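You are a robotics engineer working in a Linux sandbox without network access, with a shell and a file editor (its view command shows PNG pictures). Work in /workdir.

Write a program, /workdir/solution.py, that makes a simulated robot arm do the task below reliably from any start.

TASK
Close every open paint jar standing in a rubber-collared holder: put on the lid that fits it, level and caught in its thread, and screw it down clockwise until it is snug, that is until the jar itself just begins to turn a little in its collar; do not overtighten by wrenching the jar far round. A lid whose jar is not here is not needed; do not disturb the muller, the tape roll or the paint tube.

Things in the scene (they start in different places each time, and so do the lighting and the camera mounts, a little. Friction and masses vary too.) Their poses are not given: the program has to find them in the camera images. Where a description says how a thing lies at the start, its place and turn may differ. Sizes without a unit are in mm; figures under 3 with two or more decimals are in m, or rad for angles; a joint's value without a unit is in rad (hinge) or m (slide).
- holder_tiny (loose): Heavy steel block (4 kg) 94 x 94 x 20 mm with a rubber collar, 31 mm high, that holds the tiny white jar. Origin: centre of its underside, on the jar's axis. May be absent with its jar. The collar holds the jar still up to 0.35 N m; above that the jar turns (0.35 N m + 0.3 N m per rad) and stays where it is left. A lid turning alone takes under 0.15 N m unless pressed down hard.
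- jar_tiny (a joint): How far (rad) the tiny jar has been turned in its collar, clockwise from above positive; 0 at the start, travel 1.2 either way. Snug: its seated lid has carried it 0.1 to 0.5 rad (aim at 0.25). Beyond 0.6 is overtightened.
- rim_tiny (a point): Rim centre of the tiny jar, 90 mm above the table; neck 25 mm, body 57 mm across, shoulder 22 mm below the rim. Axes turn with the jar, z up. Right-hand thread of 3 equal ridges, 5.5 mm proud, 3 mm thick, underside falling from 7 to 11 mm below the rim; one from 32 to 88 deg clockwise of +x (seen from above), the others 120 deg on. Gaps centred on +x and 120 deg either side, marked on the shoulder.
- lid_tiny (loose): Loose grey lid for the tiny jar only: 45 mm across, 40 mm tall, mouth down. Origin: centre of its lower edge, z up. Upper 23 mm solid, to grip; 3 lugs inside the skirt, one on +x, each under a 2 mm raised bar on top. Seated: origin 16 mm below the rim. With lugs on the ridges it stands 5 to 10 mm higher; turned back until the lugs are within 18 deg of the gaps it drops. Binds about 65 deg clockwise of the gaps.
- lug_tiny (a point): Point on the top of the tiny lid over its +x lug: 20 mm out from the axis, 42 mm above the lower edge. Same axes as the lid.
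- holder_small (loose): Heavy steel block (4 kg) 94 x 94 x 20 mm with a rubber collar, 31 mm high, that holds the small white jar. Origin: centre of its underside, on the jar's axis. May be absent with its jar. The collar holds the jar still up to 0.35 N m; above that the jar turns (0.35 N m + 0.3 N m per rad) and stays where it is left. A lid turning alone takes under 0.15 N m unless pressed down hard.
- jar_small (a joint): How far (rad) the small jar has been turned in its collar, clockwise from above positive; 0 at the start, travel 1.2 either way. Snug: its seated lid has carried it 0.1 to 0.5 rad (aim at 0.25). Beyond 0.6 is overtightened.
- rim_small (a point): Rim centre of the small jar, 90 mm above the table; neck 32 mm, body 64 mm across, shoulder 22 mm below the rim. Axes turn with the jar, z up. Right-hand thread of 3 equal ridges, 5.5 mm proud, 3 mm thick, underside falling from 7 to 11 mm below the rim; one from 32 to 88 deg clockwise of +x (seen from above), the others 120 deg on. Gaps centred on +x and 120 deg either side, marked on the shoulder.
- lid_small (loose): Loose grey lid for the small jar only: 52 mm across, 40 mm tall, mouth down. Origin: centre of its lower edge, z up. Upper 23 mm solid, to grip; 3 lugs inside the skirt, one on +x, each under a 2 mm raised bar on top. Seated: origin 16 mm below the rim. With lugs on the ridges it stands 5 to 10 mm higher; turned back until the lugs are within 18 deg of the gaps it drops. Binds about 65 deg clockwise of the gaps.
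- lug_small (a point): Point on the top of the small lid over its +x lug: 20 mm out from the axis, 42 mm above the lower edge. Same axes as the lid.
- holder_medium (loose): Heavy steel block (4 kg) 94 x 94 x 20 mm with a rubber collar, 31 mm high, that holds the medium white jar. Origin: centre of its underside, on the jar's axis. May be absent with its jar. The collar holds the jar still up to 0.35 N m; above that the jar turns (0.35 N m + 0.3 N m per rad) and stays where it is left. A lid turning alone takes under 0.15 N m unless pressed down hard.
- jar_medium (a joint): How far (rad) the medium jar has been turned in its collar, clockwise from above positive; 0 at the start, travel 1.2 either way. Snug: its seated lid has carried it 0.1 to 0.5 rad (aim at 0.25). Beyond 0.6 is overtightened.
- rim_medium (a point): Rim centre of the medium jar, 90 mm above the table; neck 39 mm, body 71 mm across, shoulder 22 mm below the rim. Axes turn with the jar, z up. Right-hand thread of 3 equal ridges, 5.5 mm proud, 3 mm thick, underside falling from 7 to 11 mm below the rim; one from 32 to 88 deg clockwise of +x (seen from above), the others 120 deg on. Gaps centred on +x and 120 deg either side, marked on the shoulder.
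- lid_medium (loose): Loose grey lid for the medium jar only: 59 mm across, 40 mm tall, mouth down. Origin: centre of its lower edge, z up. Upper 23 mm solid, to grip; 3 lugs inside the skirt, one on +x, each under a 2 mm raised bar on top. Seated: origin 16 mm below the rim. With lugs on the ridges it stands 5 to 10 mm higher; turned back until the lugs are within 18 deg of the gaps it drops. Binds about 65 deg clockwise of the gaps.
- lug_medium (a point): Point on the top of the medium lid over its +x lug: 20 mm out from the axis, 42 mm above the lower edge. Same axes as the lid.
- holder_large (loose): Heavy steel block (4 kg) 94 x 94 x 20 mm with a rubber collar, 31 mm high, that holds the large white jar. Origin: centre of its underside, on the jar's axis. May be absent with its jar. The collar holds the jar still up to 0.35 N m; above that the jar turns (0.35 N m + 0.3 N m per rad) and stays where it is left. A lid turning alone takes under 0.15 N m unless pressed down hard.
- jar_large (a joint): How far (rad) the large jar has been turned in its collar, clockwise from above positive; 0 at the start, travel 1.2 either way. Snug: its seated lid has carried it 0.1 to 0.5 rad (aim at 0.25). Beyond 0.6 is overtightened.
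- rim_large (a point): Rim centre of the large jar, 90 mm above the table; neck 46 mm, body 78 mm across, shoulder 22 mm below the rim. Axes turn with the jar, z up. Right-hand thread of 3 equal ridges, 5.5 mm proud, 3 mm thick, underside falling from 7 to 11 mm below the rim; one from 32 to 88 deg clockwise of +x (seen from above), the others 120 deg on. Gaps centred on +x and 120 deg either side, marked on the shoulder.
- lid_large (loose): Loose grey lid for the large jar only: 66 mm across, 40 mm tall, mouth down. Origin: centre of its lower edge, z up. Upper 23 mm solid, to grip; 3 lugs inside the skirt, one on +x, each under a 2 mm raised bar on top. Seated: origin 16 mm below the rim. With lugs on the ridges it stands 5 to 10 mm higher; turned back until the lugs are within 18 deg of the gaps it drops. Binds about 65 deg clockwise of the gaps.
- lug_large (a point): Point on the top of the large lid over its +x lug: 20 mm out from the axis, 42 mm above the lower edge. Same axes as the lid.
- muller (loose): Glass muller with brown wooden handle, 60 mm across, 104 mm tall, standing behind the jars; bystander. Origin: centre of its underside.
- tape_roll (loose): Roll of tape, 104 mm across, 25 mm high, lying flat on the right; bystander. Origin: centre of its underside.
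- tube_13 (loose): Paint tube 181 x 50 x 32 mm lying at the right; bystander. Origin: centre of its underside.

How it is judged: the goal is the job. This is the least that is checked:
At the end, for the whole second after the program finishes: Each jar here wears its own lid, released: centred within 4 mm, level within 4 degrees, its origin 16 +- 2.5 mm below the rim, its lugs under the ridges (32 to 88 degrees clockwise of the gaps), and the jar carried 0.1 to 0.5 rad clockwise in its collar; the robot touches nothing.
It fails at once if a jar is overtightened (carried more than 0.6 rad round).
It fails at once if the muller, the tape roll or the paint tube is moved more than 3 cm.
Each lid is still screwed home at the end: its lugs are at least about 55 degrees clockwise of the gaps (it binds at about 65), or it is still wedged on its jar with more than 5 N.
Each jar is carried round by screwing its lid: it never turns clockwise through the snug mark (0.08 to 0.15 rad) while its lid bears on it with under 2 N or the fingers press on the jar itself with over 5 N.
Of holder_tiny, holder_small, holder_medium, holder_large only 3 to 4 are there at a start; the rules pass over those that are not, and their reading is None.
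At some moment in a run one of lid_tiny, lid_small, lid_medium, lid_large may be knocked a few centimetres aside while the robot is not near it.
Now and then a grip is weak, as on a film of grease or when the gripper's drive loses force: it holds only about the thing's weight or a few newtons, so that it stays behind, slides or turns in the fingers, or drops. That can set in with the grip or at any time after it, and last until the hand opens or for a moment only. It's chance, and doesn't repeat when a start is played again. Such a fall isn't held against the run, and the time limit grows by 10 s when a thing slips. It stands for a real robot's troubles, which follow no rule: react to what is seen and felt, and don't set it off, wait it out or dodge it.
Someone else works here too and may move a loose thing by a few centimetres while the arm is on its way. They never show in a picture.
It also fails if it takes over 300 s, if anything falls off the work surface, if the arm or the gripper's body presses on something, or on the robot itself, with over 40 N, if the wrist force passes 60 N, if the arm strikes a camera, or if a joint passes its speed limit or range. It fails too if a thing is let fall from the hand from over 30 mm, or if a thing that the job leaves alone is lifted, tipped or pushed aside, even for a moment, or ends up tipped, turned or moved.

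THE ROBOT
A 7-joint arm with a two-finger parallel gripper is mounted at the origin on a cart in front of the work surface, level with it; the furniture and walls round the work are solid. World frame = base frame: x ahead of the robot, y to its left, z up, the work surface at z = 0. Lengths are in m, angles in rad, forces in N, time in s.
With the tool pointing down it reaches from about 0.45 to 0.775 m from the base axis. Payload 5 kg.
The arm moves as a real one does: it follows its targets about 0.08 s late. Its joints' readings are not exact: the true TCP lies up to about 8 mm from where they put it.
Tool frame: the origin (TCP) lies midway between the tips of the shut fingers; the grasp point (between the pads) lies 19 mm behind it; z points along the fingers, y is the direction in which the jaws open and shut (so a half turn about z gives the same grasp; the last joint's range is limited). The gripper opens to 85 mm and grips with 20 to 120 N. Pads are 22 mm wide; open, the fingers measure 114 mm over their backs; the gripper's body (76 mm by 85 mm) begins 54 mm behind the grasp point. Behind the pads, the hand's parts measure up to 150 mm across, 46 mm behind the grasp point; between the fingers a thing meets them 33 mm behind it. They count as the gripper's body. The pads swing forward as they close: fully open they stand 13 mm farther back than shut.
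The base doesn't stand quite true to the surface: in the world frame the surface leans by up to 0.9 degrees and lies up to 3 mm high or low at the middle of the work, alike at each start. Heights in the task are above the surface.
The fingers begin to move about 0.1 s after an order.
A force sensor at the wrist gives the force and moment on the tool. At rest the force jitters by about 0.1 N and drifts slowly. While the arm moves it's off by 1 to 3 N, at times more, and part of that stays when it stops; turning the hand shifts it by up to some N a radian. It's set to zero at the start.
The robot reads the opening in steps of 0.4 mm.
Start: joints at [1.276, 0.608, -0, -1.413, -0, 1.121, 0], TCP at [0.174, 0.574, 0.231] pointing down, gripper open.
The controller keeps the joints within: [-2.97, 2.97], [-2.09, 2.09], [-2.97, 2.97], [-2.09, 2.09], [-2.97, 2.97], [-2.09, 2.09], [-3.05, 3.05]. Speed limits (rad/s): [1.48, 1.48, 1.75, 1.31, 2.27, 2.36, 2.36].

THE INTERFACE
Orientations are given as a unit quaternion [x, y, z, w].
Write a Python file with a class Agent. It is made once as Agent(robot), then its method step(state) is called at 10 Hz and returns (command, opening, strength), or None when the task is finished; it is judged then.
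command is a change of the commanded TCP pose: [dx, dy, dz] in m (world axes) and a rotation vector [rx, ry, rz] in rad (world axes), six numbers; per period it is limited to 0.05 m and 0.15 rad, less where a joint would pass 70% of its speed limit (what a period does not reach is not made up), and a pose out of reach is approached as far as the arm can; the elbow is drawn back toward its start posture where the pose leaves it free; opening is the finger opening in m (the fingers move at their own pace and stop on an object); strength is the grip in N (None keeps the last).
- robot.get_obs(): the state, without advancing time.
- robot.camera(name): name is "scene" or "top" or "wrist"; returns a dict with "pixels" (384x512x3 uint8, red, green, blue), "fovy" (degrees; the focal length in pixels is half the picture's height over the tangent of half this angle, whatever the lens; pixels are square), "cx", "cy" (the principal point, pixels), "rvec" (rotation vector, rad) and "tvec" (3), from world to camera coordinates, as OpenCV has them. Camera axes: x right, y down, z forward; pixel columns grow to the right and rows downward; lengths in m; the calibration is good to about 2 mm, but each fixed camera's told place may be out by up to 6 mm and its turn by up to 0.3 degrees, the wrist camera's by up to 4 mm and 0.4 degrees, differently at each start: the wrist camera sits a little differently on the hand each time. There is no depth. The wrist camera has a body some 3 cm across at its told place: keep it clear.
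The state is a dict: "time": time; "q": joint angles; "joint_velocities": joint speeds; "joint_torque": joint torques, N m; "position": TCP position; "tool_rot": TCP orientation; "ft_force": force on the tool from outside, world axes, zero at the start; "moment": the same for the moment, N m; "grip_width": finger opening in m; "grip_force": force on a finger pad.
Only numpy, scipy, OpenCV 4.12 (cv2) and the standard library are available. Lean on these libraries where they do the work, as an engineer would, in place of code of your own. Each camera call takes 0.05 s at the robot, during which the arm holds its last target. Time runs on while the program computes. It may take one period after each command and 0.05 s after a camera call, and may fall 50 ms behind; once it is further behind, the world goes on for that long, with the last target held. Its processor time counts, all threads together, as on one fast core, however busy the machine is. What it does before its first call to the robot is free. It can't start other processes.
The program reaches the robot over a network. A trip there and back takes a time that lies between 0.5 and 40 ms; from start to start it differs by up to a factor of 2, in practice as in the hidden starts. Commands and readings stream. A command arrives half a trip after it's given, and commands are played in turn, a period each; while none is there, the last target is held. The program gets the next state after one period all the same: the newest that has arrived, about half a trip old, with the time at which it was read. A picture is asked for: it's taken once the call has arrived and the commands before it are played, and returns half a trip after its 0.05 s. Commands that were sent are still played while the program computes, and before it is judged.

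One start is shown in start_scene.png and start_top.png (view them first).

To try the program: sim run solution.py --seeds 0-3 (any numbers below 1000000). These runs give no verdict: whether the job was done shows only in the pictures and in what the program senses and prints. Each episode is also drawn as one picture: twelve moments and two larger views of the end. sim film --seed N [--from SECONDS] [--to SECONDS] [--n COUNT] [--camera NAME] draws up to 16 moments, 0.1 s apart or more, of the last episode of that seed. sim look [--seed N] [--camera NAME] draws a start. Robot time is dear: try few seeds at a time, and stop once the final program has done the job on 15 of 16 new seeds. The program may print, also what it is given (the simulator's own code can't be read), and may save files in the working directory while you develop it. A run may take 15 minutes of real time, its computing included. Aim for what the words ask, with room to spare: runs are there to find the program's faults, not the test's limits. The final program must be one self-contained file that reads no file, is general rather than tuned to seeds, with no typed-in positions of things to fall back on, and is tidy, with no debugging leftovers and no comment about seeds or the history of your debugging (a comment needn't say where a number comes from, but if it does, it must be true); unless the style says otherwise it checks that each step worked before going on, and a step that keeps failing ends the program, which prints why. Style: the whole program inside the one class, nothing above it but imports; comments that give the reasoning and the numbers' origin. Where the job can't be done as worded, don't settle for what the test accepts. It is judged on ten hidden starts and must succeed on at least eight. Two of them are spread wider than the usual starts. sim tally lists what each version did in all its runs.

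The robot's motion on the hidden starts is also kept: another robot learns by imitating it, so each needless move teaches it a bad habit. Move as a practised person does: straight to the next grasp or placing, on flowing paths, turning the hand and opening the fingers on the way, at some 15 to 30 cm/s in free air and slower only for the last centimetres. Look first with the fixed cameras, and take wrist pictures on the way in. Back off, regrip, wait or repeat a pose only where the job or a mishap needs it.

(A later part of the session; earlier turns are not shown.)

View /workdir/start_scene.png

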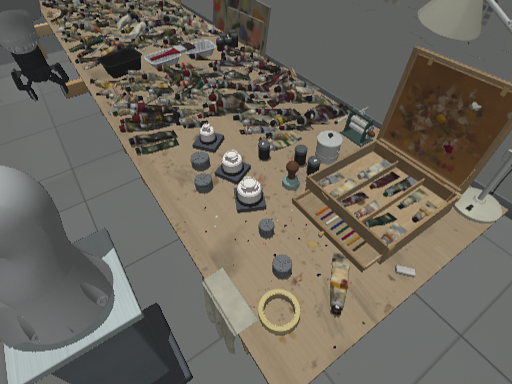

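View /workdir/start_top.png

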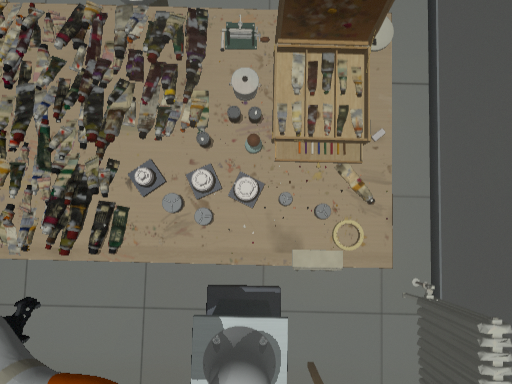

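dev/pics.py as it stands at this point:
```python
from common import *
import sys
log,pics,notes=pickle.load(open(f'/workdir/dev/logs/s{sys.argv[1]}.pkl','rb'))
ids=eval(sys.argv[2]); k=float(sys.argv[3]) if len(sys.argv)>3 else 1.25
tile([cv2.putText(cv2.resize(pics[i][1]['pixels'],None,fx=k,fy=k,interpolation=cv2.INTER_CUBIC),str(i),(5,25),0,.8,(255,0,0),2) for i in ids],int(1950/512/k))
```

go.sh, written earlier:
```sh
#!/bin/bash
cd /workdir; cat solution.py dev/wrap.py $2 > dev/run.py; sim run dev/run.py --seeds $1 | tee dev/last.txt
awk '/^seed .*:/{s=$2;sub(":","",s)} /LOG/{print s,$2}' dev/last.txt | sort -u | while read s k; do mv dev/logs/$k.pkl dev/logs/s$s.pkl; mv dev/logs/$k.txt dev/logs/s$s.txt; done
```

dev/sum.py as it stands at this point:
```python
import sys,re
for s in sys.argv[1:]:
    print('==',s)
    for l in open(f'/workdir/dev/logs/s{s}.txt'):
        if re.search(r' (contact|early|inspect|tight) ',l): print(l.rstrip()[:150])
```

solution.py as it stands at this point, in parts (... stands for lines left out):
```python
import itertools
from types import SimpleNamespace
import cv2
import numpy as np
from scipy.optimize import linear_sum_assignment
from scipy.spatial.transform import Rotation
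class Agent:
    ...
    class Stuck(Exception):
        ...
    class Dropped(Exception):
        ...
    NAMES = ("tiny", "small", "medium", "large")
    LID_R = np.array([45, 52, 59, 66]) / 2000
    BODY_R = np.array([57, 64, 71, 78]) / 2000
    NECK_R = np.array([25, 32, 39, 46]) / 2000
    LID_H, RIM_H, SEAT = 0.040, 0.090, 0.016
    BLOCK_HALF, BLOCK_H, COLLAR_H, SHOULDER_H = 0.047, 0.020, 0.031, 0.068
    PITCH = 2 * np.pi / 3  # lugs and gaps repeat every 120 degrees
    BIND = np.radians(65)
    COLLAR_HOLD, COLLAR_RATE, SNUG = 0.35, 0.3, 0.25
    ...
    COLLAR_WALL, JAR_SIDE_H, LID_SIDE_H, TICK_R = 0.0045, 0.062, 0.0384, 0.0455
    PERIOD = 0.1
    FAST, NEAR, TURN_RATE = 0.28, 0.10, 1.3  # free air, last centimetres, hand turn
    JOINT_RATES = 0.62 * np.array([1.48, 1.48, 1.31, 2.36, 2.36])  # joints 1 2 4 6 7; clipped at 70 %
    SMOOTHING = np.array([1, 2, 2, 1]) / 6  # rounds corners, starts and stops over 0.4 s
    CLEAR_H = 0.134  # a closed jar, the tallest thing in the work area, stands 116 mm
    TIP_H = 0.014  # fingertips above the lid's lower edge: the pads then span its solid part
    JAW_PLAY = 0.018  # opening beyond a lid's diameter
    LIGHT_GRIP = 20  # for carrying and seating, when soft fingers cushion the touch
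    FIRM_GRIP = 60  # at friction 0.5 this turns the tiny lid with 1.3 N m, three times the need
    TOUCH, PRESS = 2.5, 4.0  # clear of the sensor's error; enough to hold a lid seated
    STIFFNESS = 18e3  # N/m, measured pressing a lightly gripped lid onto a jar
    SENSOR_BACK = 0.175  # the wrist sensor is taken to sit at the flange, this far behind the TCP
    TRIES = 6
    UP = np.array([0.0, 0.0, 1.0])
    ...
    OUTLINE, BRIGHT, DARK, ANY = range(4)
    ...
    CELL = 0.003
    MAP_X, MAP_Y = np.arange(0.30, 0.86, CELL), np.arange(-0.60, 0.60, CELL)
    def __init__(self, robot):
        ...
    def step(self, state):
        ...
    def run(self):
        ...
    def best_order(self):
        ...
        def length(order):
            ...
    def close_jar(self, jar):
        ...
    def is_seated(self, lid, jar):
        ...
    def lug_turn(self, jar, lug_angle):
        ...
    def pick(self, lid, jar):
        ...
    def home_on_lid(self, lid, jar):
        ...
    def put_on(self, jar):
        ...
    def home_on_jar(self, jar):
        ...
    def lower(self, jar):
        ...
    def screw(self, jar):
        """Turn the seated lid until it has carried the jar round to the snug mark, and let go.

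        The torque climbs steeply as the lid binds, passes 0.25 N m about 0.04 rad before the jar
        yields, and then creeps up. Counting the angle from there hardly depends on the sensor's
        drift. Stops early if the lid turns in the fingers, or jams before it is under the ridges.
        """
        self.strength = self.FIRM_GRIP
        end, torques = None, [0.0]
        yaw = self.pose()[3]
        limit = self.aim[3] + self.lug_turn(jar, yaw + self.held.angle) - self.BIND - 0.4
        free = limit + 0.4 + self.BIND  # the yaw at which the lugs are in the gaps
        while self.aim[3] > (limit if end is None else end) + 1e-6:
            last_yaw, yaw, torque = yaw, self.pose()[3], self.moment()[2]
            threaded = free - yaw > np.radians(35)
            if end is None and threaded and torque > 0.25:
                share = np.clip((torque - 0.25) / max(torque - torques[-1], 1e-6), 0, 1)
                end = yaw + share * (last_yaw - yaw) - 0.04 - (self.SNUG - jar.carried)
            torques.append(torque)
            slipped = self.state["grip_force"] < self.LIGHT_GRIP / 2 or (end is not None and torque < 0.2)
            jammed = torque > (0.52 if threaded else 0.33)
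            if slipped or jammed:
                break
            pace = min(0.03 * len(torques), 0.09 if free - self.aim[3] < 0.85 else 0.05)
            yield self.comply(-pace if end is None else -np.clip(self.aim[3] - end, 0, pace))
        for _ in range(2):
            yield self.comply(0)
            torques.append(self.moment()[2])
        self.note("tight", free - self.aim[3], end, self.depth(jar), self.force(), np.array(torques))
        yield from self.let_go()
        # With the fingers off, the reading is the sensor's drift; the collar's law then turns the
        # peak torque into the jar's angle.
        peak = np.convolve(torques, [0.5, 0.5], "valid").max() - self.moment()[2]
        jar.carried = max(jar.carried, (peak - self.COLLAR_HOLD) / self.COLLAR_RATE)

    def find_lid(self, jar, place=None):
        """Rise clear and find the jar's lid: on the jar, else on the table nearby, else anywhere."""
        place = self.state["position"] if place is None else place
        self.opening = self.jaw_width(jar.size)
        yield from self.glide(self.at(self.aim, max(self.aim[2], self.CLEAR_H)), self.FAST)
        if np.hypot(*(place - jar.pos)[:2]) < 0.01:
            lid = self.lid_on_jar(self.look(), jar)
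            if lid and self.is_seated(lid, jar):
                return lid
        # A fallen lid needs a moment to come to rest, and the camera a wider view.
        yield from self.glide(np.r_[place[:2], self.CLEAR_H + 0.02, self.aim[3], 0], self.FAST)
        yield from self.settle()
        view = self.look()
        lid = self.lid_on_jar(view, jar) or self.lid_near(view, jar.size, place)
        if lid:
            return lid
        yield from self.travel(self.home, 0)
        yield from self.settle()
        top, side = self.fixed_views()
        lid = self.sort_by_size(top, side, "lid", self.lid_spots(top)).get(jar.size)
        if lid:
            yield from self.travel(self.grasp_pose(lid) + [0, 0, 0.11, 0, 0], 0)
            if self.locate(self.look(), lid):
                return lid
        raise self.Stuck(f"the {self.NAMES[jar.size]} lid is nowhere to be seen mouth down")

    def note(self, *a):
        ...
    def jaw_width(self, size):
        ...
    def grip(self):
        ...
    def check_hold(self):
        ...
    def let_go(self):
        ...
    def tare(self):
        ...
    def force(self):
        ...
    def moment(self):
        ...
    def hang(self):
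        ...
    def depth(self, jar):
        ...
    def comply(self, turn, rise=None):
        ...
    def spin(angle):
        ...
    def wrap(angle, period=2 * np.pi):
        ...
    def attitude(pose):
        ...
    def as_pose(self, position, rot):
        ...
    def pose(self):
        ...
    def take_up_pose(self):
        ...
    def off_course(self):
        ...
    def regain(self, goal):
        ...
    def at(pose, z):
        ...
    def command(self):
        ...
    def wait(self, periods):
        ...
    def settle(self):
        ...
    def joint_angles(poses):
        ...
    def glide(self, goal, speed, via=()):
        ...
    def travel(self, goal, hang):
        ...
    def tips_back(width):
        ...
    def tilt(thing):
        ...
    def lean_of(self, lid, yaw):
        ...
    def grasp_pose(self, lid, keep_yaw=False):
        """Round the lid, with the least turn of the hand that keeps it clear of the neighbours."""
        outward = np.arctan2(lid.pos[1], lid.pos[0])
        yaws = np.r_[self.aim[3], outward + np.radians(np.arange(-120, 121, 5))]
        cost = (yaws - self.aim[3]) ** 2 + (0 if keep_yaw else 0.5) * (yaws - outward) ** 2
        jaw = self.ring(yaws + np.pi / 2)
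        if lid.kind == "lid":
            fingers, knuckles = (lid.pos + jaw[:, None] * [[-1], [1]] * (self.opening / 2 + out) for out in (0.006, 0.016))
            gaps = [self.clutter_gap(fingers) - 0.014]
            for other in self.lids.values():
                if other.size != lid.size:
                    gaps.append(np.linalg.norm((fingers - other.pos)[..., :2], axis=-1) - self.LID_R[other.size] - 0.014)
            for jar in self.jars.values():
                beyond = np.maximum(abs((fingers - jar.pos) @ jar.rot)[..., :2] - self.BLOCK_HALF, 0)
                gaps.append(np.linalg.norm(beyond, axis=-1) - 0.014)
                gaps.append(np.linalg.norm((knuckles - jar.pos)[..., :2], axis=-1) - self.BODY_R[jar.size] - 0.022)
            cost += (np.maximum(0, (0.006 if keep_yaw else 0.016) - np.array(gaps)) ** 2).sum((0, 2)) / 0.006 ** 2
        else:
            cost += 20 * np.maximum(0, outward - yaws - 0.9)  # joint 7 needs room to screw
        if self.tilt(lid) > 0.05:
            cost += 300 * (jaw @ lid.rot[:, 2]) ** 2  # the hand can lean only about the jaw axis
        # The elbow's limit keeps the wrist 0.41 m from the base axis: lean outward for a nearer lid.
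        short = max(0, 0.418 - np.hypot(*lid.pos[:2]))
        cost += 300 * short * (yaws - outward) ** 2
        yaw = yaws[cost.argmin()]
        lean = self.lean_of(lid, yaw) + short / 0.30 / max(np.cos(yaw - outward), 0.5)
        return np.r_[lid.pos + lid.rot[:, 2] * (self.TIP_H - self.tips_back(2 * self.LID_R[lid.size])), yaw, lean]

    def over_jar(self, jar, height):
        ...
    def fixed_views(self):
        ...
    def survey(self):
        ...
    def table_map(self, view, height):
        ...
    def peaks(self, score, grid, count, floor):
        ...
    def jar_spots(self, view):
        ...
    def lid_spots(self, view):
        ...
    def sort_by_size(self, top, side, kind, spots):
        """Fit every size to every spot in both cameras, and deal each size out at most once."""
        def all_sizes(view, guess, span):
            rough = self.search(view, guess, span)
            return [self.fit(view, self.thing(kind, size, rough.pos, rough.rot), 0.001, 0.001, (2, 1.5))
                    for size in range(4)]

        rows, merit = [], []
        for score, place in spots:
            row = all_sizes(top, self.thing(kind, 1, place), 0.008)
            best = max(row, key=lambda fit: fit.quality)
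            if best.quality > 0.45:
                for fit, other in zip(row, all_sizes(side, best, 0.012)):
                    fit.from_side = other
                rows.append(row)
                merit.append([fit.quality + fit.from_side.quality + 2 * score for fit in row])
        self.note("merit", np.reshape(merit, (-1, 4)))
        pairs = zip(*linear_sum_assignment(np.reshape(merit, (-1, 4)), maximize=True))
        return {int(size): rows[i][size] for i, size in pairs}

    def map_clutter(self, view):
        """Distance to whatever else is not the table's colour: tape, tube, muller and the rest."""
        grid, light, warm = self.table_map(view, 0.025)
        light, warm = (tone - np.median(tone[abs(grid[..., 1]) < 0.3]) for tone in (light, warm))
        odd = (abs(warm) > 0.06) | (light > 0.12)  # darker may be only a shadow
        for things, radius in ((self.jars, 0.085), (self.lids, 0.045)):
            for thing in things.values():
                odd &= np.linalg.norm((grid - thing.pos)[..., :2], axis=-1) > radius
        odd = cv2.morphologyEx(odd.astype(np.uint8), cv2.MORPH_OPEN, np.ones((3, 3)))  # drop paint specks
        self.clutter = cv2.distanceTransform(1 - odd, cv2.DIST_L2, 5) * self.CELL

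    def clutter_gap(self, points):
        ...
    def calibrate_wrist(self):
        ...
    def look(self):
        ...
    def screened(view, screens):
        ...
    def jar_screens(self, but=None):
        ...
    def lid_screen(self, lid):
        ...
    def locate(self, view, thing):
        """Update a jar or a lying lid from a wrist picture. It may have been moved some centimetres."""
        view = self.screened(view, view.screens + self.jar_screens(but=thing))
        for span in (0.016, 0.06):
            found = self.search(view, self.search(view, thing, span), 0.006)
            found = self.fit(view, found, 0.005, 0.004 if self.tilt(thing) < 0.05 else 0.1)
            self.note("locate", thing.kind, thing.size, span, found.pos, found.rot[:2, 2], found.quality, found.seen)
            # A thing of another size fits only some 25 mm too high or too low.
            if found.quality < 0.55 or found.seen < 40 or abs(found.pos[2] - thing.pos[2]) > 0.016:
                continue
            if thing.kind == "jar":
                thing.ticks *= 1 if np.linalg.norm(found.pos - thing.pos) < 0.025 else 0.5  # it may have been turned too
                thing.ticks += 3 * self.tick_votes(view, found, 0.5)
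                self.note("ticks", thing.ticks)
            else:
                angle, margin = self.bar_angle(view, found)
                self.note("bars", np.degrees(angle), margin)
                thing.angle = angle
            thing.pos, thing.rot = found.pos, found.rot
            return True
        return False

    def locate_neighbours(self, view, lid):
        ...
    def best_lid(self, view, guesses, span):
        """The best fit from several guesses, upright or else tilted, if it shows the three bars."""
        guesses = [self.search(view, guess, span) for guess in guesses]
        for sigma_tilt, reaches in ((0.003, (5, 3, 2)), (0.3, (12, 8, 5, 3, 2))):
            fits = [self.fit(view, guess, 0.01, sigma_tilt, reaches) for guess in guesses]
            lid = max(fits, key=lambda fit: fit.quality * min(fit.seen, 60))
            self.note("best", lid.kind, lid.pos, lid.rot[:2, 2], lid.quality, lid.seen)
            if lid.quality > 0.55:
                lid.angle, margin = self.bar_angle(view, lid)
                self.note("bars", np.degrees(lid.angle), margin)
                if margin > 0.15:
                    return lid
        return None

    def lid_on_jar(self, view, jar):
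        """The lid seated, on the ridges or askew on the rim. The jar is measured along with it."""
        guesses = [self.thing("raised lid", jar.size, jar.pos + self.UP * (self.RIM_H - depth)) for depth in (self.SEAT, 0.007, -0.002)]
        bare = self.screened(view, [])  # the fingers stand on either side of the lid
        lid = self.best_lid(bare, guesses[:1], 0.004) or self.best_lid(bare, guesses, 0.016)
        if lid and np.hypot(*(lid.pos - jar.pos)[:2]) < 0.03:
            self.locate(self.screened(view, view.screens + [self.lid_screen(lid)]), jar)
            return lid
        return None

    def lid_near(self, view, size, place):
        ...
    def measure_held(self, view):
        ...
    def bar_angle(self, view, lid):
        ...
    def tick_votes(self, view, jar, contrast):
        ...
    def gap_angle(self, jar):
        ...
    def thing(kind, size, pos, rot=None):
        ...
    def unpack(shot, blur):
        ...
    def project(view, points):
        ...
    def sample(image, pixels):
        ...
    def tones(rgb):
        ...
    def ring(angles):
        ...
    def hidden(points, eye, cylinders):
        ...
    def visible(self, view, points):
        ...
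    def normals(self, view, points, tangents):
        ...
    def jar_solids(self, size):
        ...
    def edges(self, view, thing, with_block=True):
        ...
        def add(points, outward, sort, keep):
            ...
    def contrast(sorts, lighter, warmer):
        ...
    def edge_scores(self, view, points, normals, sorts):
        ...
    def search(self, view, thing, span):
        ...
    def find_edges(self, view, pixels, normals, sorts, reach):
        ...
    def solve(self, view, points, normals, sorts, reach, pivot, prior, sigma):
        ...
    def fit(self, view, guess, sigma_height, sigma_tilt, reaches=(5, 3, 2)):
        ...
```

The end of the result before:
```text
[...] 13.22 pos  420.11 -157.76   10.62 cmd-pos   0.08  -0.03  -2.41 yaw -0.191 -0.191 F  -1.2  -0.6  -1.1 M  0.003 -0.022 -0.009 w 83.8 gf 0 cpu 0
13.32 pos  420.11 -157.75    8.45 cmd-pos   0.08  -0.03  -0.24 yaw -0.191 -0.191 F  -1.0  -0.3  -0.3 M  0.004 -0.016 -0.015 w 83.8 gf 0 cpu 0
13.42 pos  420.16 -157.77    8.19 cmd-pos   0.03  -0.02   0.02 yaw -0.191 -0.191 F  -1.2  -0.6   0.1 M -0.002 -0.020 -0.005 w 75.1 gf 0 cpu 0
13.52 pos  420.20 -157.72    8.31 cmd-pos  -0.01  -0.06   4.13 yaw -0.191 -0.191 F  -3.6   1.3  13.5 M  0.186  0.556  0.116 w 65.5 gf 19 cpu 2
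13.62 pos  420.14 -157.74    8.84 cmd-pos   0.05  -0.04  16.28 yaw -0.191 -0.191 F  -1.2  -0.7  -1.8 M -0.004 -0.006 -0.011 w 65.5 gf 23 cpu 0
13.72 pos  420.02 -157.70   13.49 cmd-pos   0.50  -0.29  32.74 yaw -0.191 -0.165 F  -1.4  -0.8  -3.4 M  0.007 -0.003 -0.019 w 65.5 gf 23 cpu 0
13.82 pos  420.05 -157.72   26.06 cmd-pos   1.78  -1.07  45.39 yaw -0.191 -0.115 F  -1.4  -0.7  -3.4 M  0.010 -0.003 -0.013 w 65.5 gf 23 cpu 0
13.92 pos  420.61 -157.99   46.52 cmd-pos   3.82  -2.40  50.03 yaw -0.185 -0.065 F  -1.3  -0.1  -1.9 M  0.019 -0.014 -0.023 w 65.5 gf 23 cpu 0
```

```bash
cd /workdir; python3 - <<'E'
s=open('solution.py').read()
a=s.index("        peak = np.convolve");b=s.index("    def find_lid")
s=s[:a]+'''        peak = np.convolve(torques, [0.5, 0.5], "valid").max() - self.moment()[2]
        gauged = (peak - self.COLLAR_HOLD) / self.COLLAR_RATE
        counted = end is not None and self.aim[3] < end + 1e-6 and gauged > 0.11
        self.note("gauge", gauged, counted)
        jar.carried = max(jar.carried, (gauged + self.SNUG) / 2 if counted else gauged)

'''+s[b:]
open('solution.py','w').write(s)
E
cat > dev/injA.py <<'E'
_W=Agent
class Agent(_W):
    # jar 1: wrong phase; jar 2: 2.5 mm aside; jar 3: lets go while screwing; jar 4: lets go while jar is carried
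    def close_jar(s,jar):
        s.k=getattr(s,'k',0)+1; s.fired=False; s.jar=jar; s.n=0
        yield from super().close_jar(jar)
    def over_jar(s,jar,h):
        if s.k==1 and not s.fired:
            k=(jar.ticks.argmax()+1)%4 if not hasattr(s,'bad') else s.bad; s.bad=k
            jar.ticks[k]=np.delete(jar.ticks,k).max()+0.3
        p=super().over_jar(jar,h)
        if s.k==2: p[:2]+=[0.002,0.002]
        return p
    def lower(s,jar):
        if s.k==1: s.fired=True
        return (yield from super().lower(jar))
    def comply(s,turn,rise=None):
        if turn and not s.fired:
            s.n+=1
            if (s.k==3 and s.n==6) or (s.k==4 and s.moment()[2]>0.33): s.opening=2*s.LID_R[s.held.size]+0.002; s.fired=True
        return super().comply(turn,rise)
E
cat > dev/injB.py <<'E'
_W=Agent
class Agent(_W):
    # jar 1: stale lid and jar places; jar 2: lid let go 8 mm above the rim; jar 3: lid let go at lift; jar 4: lid let go off-centre over the jar
    def close_jar(s,jar):
        s.k=getattr(s,'k',0)+1; s.fired=False; s.jar=jar; s.n=0
        if s.k==1:
            s.lids[jar.size].pos+=[0.035,0.03,0]; jar.pos+=[0.035,-0.015,0]
        yield from super().close_jar(jar)
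    def over_jar(s,jar,h):
        p=super().over_jar(jar,h)
        if s.k==4 and not s.fired: p[:2]+=[0.005,0.004]
        if s.k==2 and not s.fired: p[3]+=0.9*0
        return p
    def command(s):
        if s.held and not s.fired:
            s.n+=1
            near=np.hypot(*(s.state['position']-s.jar.pos)[:2])<0.01
            if (s.k in(2,4) and near and s.depth(s.jar)>-0.012) or (s.k==3 and s.n==1):
                s.fired=True; s.gap=4
        if getattr(s,'gap',0)>0:
            s.gap-=1; c=super().command(); return c[0],2*s.LID_R[s.jar.size]+0.006,c[2]
        return super().command()
E
sed -i 's/inspect|tight/inspect|gauge/' dev/sum.py
dev/go.sh 6 dev/injA.py; python3 dev/sum.py 6;dev/go.sh 8 dev/injB.py; python3 dev/sum.py 8
```

```text
seed 6: ran (51.05 s, 0.14 s of it while the program computed)
  peaks (forces smoothed over 0.04 s; joint_speed as a share of its limit): {'wrist_N': 14.8, 'joint_speed': 0.57}; upsets: ['lid_tiny knocked at 27.8 s']
  printed:
    LOG da1133f3
    The medium jar is closed: carried 0.22 rad, lugs at 65 degrees.
    The tiny jar is closed: carried 0.22 rad, lugs at 65 degrees.
    The large jar is closed: carried 0.26 rad, lugs at 61 degrees.
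    The small jar is closed: carried 0.26 rad, lugs at 68 degrees.
    Closed 4 jars.
    LOG da1133f3
seed 6 drawn, picture: /workdir/pics/film_30_6.png
1 run
== 6
6.7 p6 contact 0.0073 [-2.0884 -0.2978 14.9801] [-0.0961  0.4809  0.0559]
6.7 p6 early [-0.007  -0.0028  0.    ] [-0. -0.  0.] [ 2.522   1.822  -0.16   -1.2212]
10.8 p9 contact 0.0165 [-2.4978 -0.7579 11.6764] [-0.1186  0.5458 -0.0097]
13.2 p9 gauge 0.1912 True
13.4 p10 inspect [ 0.0013 -0.      0.0744] [0.0014 0.0011] 0.8621 65.4788 0.2206
18.8 p14 contact 0.0054 [-1.1081  0.0765  6.5812] [-0.0179  0.3127 -0.0059]
18.8 p14 early [-0.0172 -0.0048  0.    ] [-0.001  -0.0003  0.    ] [ 1.0123 -0.7512 -1.28   -1.28  ]
21.9 p16 contact 0.0154 [-2.8788 -0.414  10.3524] [-0.0682  0.513  -0.0027]
24.3 p16 gauge 0.1837 True
24.5 p17 inspect [0.0001 0.0008 0.0739] [-0.0006 -0.0012] 0.9227 64.9058 0.2169
32.0 p21 contact 0.0154 [-2.6888 -1.0147  9.823 ] [-0.1925  0.5131 -0.0112]
33.1 p21 gauge -0.8138 False
33.3 p22 inspect [ 0.0003 -0.0003  0.0753] [ 0.0022 -0.0006] 0.7921 35.8619 0.0000
36.6 p22 gauge 0.2698 True
36.8 p23 inspect [ 0.     -0.0004  0.0749] [ 0.0017 -0.0013] 0.8170 60.9131 0.2599
44.1 p27 contact 0.0154 [-2.2531  0.1571  9.3968] [-0.001   0.5533  0.0078]
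46.3 p27 gauge -0.0200 False
46.5 p28 inspect [-0.0004 -0.0003  0.0744] [ 0.0012 -0.0018] 0.8106 66.7278 0.0000
49.2 p28 gauge 0.2777 True
49.4 p29 inspect [-0.0002 -0.0001  0.0747] [ 0.0011 -0.0017] 0.8283 67.6660 0.2638
seed 8: ran (47.29 s, 0.38 s of it while the program computed)
  peaks (forces smoothed over 0.04 s; joint_speed as a share of its limit): {'wrist_N': 16.34, 'joint_speed': 0.6}; upsets: ['lid_tiny was moved 16 mm at 5.7 s', 'lid_large knocked at 17.2 s']
  printed:
    LOG c9a100c8
    The medium jar is closed: carried 0.23 rad, lugs at 64 degrees.
    The small lid is not in the fingers; looking for it.
    The small jar is closed: carried 0.24 rad, lugs at 65 degrees.
    The large lid is not in the fingers; looking for it.
    The large jar is closed: carried 0.22 rad, lugs at 62 degrees.
    The tiny lid is not in the fingers; looking for it.
    Stopped: the tiny lid is nowhere to be seen mouth down
    LOG c9a100c8
seed 8 drawn, picture: /workdir/pics/film_31_8.png
1 run
== 8
9.8 p8 contact 0.0155 [-2.4447  0.796  10.5807] [ 0.1597  0.4659 -0.0134]
12.2 p8 gauge 0.2056 True
12.4 p9 inspect [ 0.0002 -0.0006  0.0741] [ 0.0019 -0.0004] 0.8432 63.6161 0.2278
18.1 p14 inspect [0.0008 0.0005 0.075 ] [0.0008 0.0007] 0.8357 2.8915 0.0000
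21.9 p14 gauge 0.2343 True
22.1 p15 inspect [ 0.0012 -0.0004  0.0745] [ 0.0019 -0.0003] 0.8073 64.5419 0.2421
25.7 p19 inspect [-0.1613  0.0573  0.0004] [ 0.0007 -0.0002] 0.8773 17.9852 0.0000
31.5 p23 contact 0.0151 [-2.1443  0.011   9.9831] [-0.0055  0.4935  0.0087]
33.9 p23 gauge 0.2000 True
34.1 p24 inspect [ 0.0007 -0.0007  0.0748] [ 0.0018 -0.0011] 0.7884 62.4543 0.2250
```

```bash
cd /workdir/dev; tail -n 22 logs/s8.txt | cut -c1-170; python3 pics.py 8 'range(len(pics)-6,len(pics))'
```

View /tmp/a.png

```text
38.8 p28 ticks [-0.7436  2.09   -0.5335 -0.6751]
39.3 p29 best raised lid [0.6313 0.3031 0.1219] [0.0008 0.0019] 0.7835 82
39.3 p29 bars 114.0000 0.8285
39.3 p29 held [0.0005 0.0002 0.009 ] 69.2146 0.0000
39.3 p29 locate jar 0 0.0160 [ 0.625   0.3042 -0.0023] [ 0.0019 -0.0014] 0.9130 121
39.3 p29 ticks [-0.7436  2.09   -1.1335 -1.2659]
40.2 p30 best raised lid [0.6211 0.3084 0.0679] [0.     0.0001] 0.2122 82
40.2 p30 best raised lid [0.6341 0.3173 0.0857] [-0.0747 -0.1219] 0.2798 82
40.2 p30 best raised lid [0.6336 0.3136 0.0821] [-0.0002 -0.    ] 0.2708 80
40.2 p30 best raised lid [0.6335 0.3167 0.0861] [ 0.011 -0.027] 0.2882 81
40.7 p31 best raised lid [0.6192 0.3079 0.0665] [-0.      0.0001] 0.1697 82
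40.7 p31 best raised lid [0.6129 0.3019 0.0534] [ 0.1088 -0.0306] 0.2118 82
40.7 p31 best raised lid [0.6357 0.3203 0.0706] [ 0.0001 -0.0001] 0.6042 80
40.7 p31 bars 72.0000 0.0000
40.7 p31 best raised lid [0.6336 0.3172 0.0688] [0.0434 0.0613] 0.7630 77
40.7 p31 bars 40.0000 0.0269
40.7 p31 best lid [ 0.6382  0.3395 -0.0005] [0. 0.] 0.2295 58
40.7 p31 best lid [0.757  0.2955 0.0177] [-0.0122 -0.3415] 0.3352 86
43.0 p33 merit [[2.7183 2.3408 2.1028 1.9758]
 [1.8657 1.7572 1.8284 1.8171]]
45.9 p34 locate lid 0 0.0160 [0.7405 0.1441 0.0169] [0.0003 0.0007] 0.6266 82
45.9 p34 locate lid 0 0.0600 [0.7405 0.1441 0.0169] [0.0003 0.0007] 0.6266 82
```

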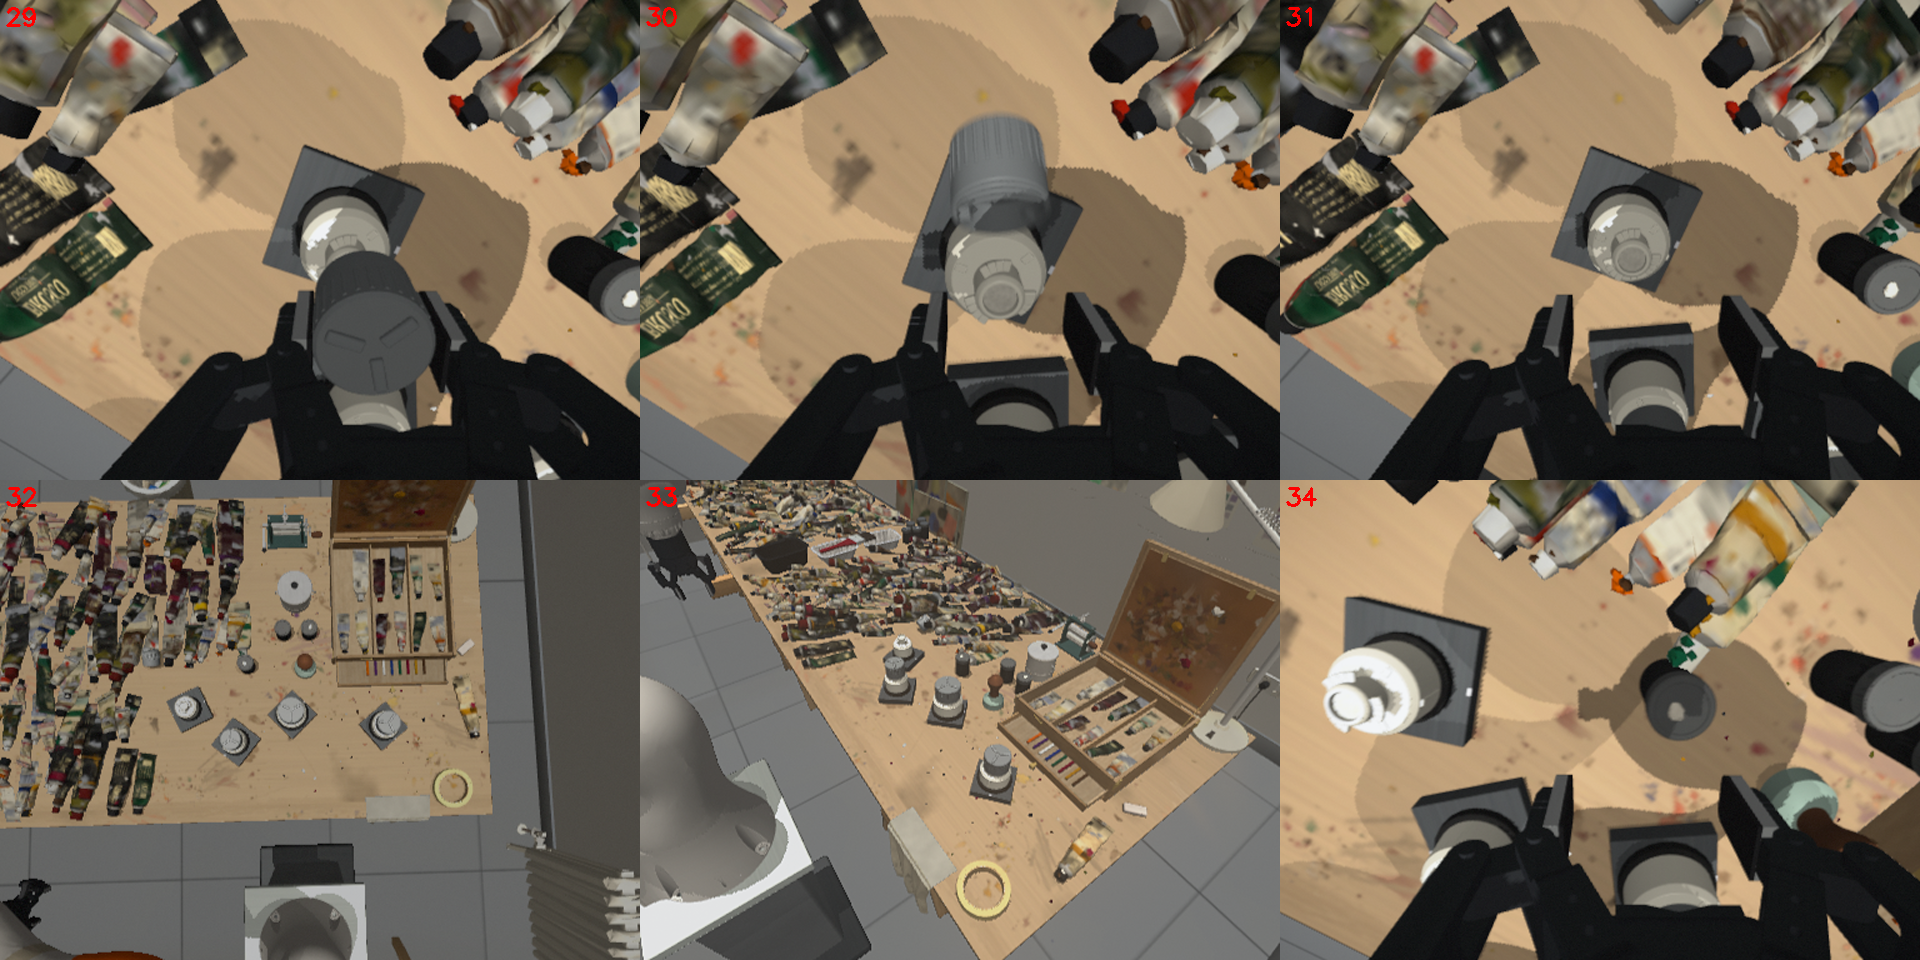

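```bash
cd /workdir; cat > dev/ed.py <<'E'
s=open('/workdir/solution.py').read()
def between(a,b,new):
    global s
    i=s.index(a);j=s.index(b,i)
    s=s[:i]+new+s[j:]
def rep(a,b):
    global s
    assert s.count(a)==1,(a,s.count(a))
    s=s.replace(a,b)
def save(): open('/workdir/solution.py','w').write(s)
E
cat > dev/e1.py <<'E'
from ed import *
rep('''                thing.angle = angle
''','''                if margin < self.BARS_SEEN:
                    continue
                thing.angle = angle
''')
rep("    TRIES = 6\n","    TRIES = 6\n    BARS_SEEN = 0.1  # a lid's bars win by 0.3 to 1.4, any pattern on another round thing by under 0.05\n")
rep("found.quality < 0.55 or","found.quality < 0.48 or")
between("        guesses = [self.search(view, guess, span)","    def lid_on_jar",'''        guesses = [self.search(view, guess, span) for guess in guesses]

        def best_fit(sigma_tilt, reaches):
            fits = [self.fit(view, guess, 0.01, sigma_tilt, reaches) for guess in guesses]
            return max(fits, key=lambda fit: fit.quality * min(fit.seen, 60))

        # The chamfer's edge moves with the light, so even a true fit may match only two edges of three.
        lid = best_fit(0.003, (5, 3, 2))
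        if lid.quality < 0.6:
            tilted = best_fit(0.3, (12, 8, 5, 3, 2))
            self.note("tilted", lid.quality, tilted.quality, tilted.rot[:2, 2])
            if tilted.quality > lid.quality + 0.12 and self.tilt(tilted) < 0.6:
                lid = tilted
        lid.angle, margin = self.bar_angle(view, lid)
        self.note("best", lid.kind, lid.pos, lid.rot[:2, 2], lid.quality, lid.seen, np.degrees(lid.angle), margin)
        return lid if lid.quality > 0.45 and margin > self.BARS_SEEN else None

''')
rep("gaps = [self.clutter_gap(fingers) - 0.014]","gaps = [np.maximum(self.clutter_gap(fingers) - 0.014, 0.002)]  # capped: it may be a stain or a cloth")
rep('''            cost += 300 * (jaw @ lid.rot[:, 2]) ** 2  # the hand can lean only about the jaw axis''','''            # The hand leans only about the jaw axis, and best so that the camera goes up.
            cost += 300 * (jaw @ lid.rot[:, 2]) ** 2 + 5 * self.ring(yaws) @ lid.rot[:, 2]''')
between("        for things, radius in","        odd = cv2.morph",'''        for thing in (*self.jars.values(), *self.lids.values()):
            radius = 0.08 if thing.kind == "jar" else self.LID_R[thing.size] + 0.01
            odd &= np.linalg.norm((grid - thing.pos)[..., :2], axis=-1) > radius
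''')
rep('''        pairs = zip(*linear_sum_assignment(np.reshape(merit, (-1, 4)), maximize=True))
        return {int(size): rows[i][size] for i, size in pairs}''','''        # Measured merits: jars from 2.0; lids from 3.1, the bottles and other lookalikes up to 2.8.
        merit = np.maximum(np.reshape(merit, (-1, 4)) - (1.6 if kind == "jar" else 2.85), 0)
        pairs = zip(*linear_sum_assignment(merit, maximize=True))
        return {int(size): rows[i][size] for i, size in pairs if merit[i, size] > 0}''')
save()
E
cd dev; python3 e1.py; time ./go.sh 20-29 | grep -v 'LOG\|drawn'
```

```text
seed 20: ran (32.41 s, 0.44 s of it while the program computed)
  peaks (forces smoothed over 0.04 s; joint_speed as a share of its limit): {'wrist_N': 19.36, 'joint_speed': 0.62}; upsets: ['lid_tiny was moved 26 mm at 1.9 s']
  printed:
    The tiny jar is closed: carried 0.20 rad, lugs at 68 degrees.
    The large jar is closed: carried 0.21 rad, lugs at 65 degrees.
    The small jar is closed: carried 0.25 rad, lugs at 62 degrees.
    Closed 3 jars.
seed 21: ran (57.98 s, 0.62 s of it while the program computed)
  peaks (forces smoothed over 0.04 s; joint_speed as a share of its limit): {'wrist_N': 16.5, 'joint_speed': 0.61}; upsets: ['lid_tiny knocked at 48.7 s']
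  printed:
    The medium jar is closed: carried 0.22 rad, lugs at 64 degrees.
    The large jar is closed: carried 0.24 rad, lugs at 66 degrees.
    The tiny jar is closed: carried 0.22 rad, lugs at 65 degrees.
    The small jar is closed: carried 0.22 rad, lugs at 65 degrees.
    Closed 4 jars.
seed 22: ran (32.58 s, 0.36 s of it while the program computed)
  peaks (forces smoothed over 0.04 s; joint_speed as a share of its limit): {'wrist_N': 16.96, 'joint_speed': 0.6}
  printed:
    The medium jar is closed: carried 0.19 rad, lugs at 65 degrees.
    The small jar is closed: carried 0.24 rad, lugs at 65 degrees.
    The tiny jar is closed: carried 0.23 rad, lugs at 63 degrees.
    Closed 3 jars.
seed 23: ran (32.08 s, 0.42 s of it while the program computed)
  peaks (forces smoothed over 0.04 s; joint_speed as a share of its limit): {'wrist_N': 17.2, 'joint_speed': 0.61}; upsets: ['lid_tiny was moved 27 mm at 10.8 s']
  printed:
    The large jar is closed: carried 0.26 rad, lugs at 62 degrees.
    The tiny jar is closed: carried 0.26 rad, lugs at 66 degrees.
    The medium jar is closed: carried 0.28 rad, lugs at 67 degrees.
    Closed 3 jars.
seed 24: ran (31.57 s, 0.38 s of it while the program computed)
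  peaks (forces smoothed over 0.04 s; joint_speed as a share of its limit): {'wrist_N': 15.52, 'joint_speed': 0.57}; upsets: ['lid_tiny was moved 35 mm at 1.7 s']
  printed:
    The tiny jar is closed: carried 0.24 rad, lugs at 62 degrees.
    The medium jar is closed: carried 0.24 rad, lugs at 64 degrees.
    The large jar is closed: carried 0.24 rad, lugs at 64 degrees.
    Closed 3 jars.
seed 25: ran (45.85 s, 0.28 s of it while the program computed)
  peaks (forces smoothed over 0.04 s; joint_speed as a share of its limit): {'wrist_N': 16.57, 'joint_speed': 0.62}
  printed:
    The large jar is closed: carried 0.23 rad, lugs at 64 degrees.
    The small jar is closed: carried 0.23 rad, lugs at 65 degrees.
    The medium jar is closed: carried 0.24 rad, lugs at 64 degrees.
    The tiny jar is closed: carried 0.24 rad, lugs at 61 degrees.
    Closed 4 jars.
seed 26: ran (34.05 s, 0.33 s of it while the program computed)
  peaks (forces smoothed over 0.04 s; joint_speed as a share of its limit): {'wrist_N': 16.7, 'joint_speed': 0.6}
  printed:
    The medium jar is closed: carried 0.23 rad, lugs at 63 degrees.
    The tiny jar is closed: carried 0.24 rad, lugs at 59 degrees.
    The small jar is closed: carried 0.23 rad, lugs at 63 degrees.
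    Closed 3 jars.
seed 27: ran (45.49 s, 0.34 s of it while the program computed)
  peaks (forces smoothed over 0.04 s; joint_speed as a share of its limit): {'wrist_N': 17.86, 'joint_speed': 0.59}; upsets: ['lid_tiny was moved 32 mm at 11.7 s']
  printed:
    The medium jar is closed: carried 0.23 rad, lugs at 66 degrees.
    The large jar is closed: carried 0.24 rad, lugs at 64 degrees.
    The small jar is closed: carried 0.22 rad, lugs at 68 degrees.
    The tiny jar is closed: carried 0.24 rad, lugs at 63 degrees.
    Closed 4 jars.
seed 28: ran (41.34 s, 0.34 s of it while the program computed)
  peaks (forces smoothed over 0.04 s; joint_speed as a share of its limit): {'wrist_N': 15.42, 'joint_speed': 0.61}
  printed:
    The large jar is closed: carried 0.25 rad, lugs at 64 degrees.
    The small jar is closed: carried 0.23 rad, lugs at 66 degrees.
    The tiny jar is closed: carried 0.21 rad, lugs at 70 degrees.
    The medium jar is closed: carried 0.23 rad, lugs at 65 degrees.
    Closed 4 jars.
seed 29: ran (35.02 s, 0.29 s of it while the program computed)
  peaks (forces smoothed over 0.04 s; joint_speed as a share of its limit): {'wrist_N': 12.68, 'joint_speed': 0.61}; upsets: ['lid_small knocked at 25.2 s']
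  printed:
    The small jar is closed: carried 0.24 rad, lugs at 69 degrees.
    The tiny jar is closed: carried 0.27 rad, lugs at 61 degrees.
    The large jar is closed: carried 0.24 rad, lugs at 64 degrees.
    Closed 3 jars.
10 run

real	6m33.127s
user	0m0.114s
sys	0m0.027s
```

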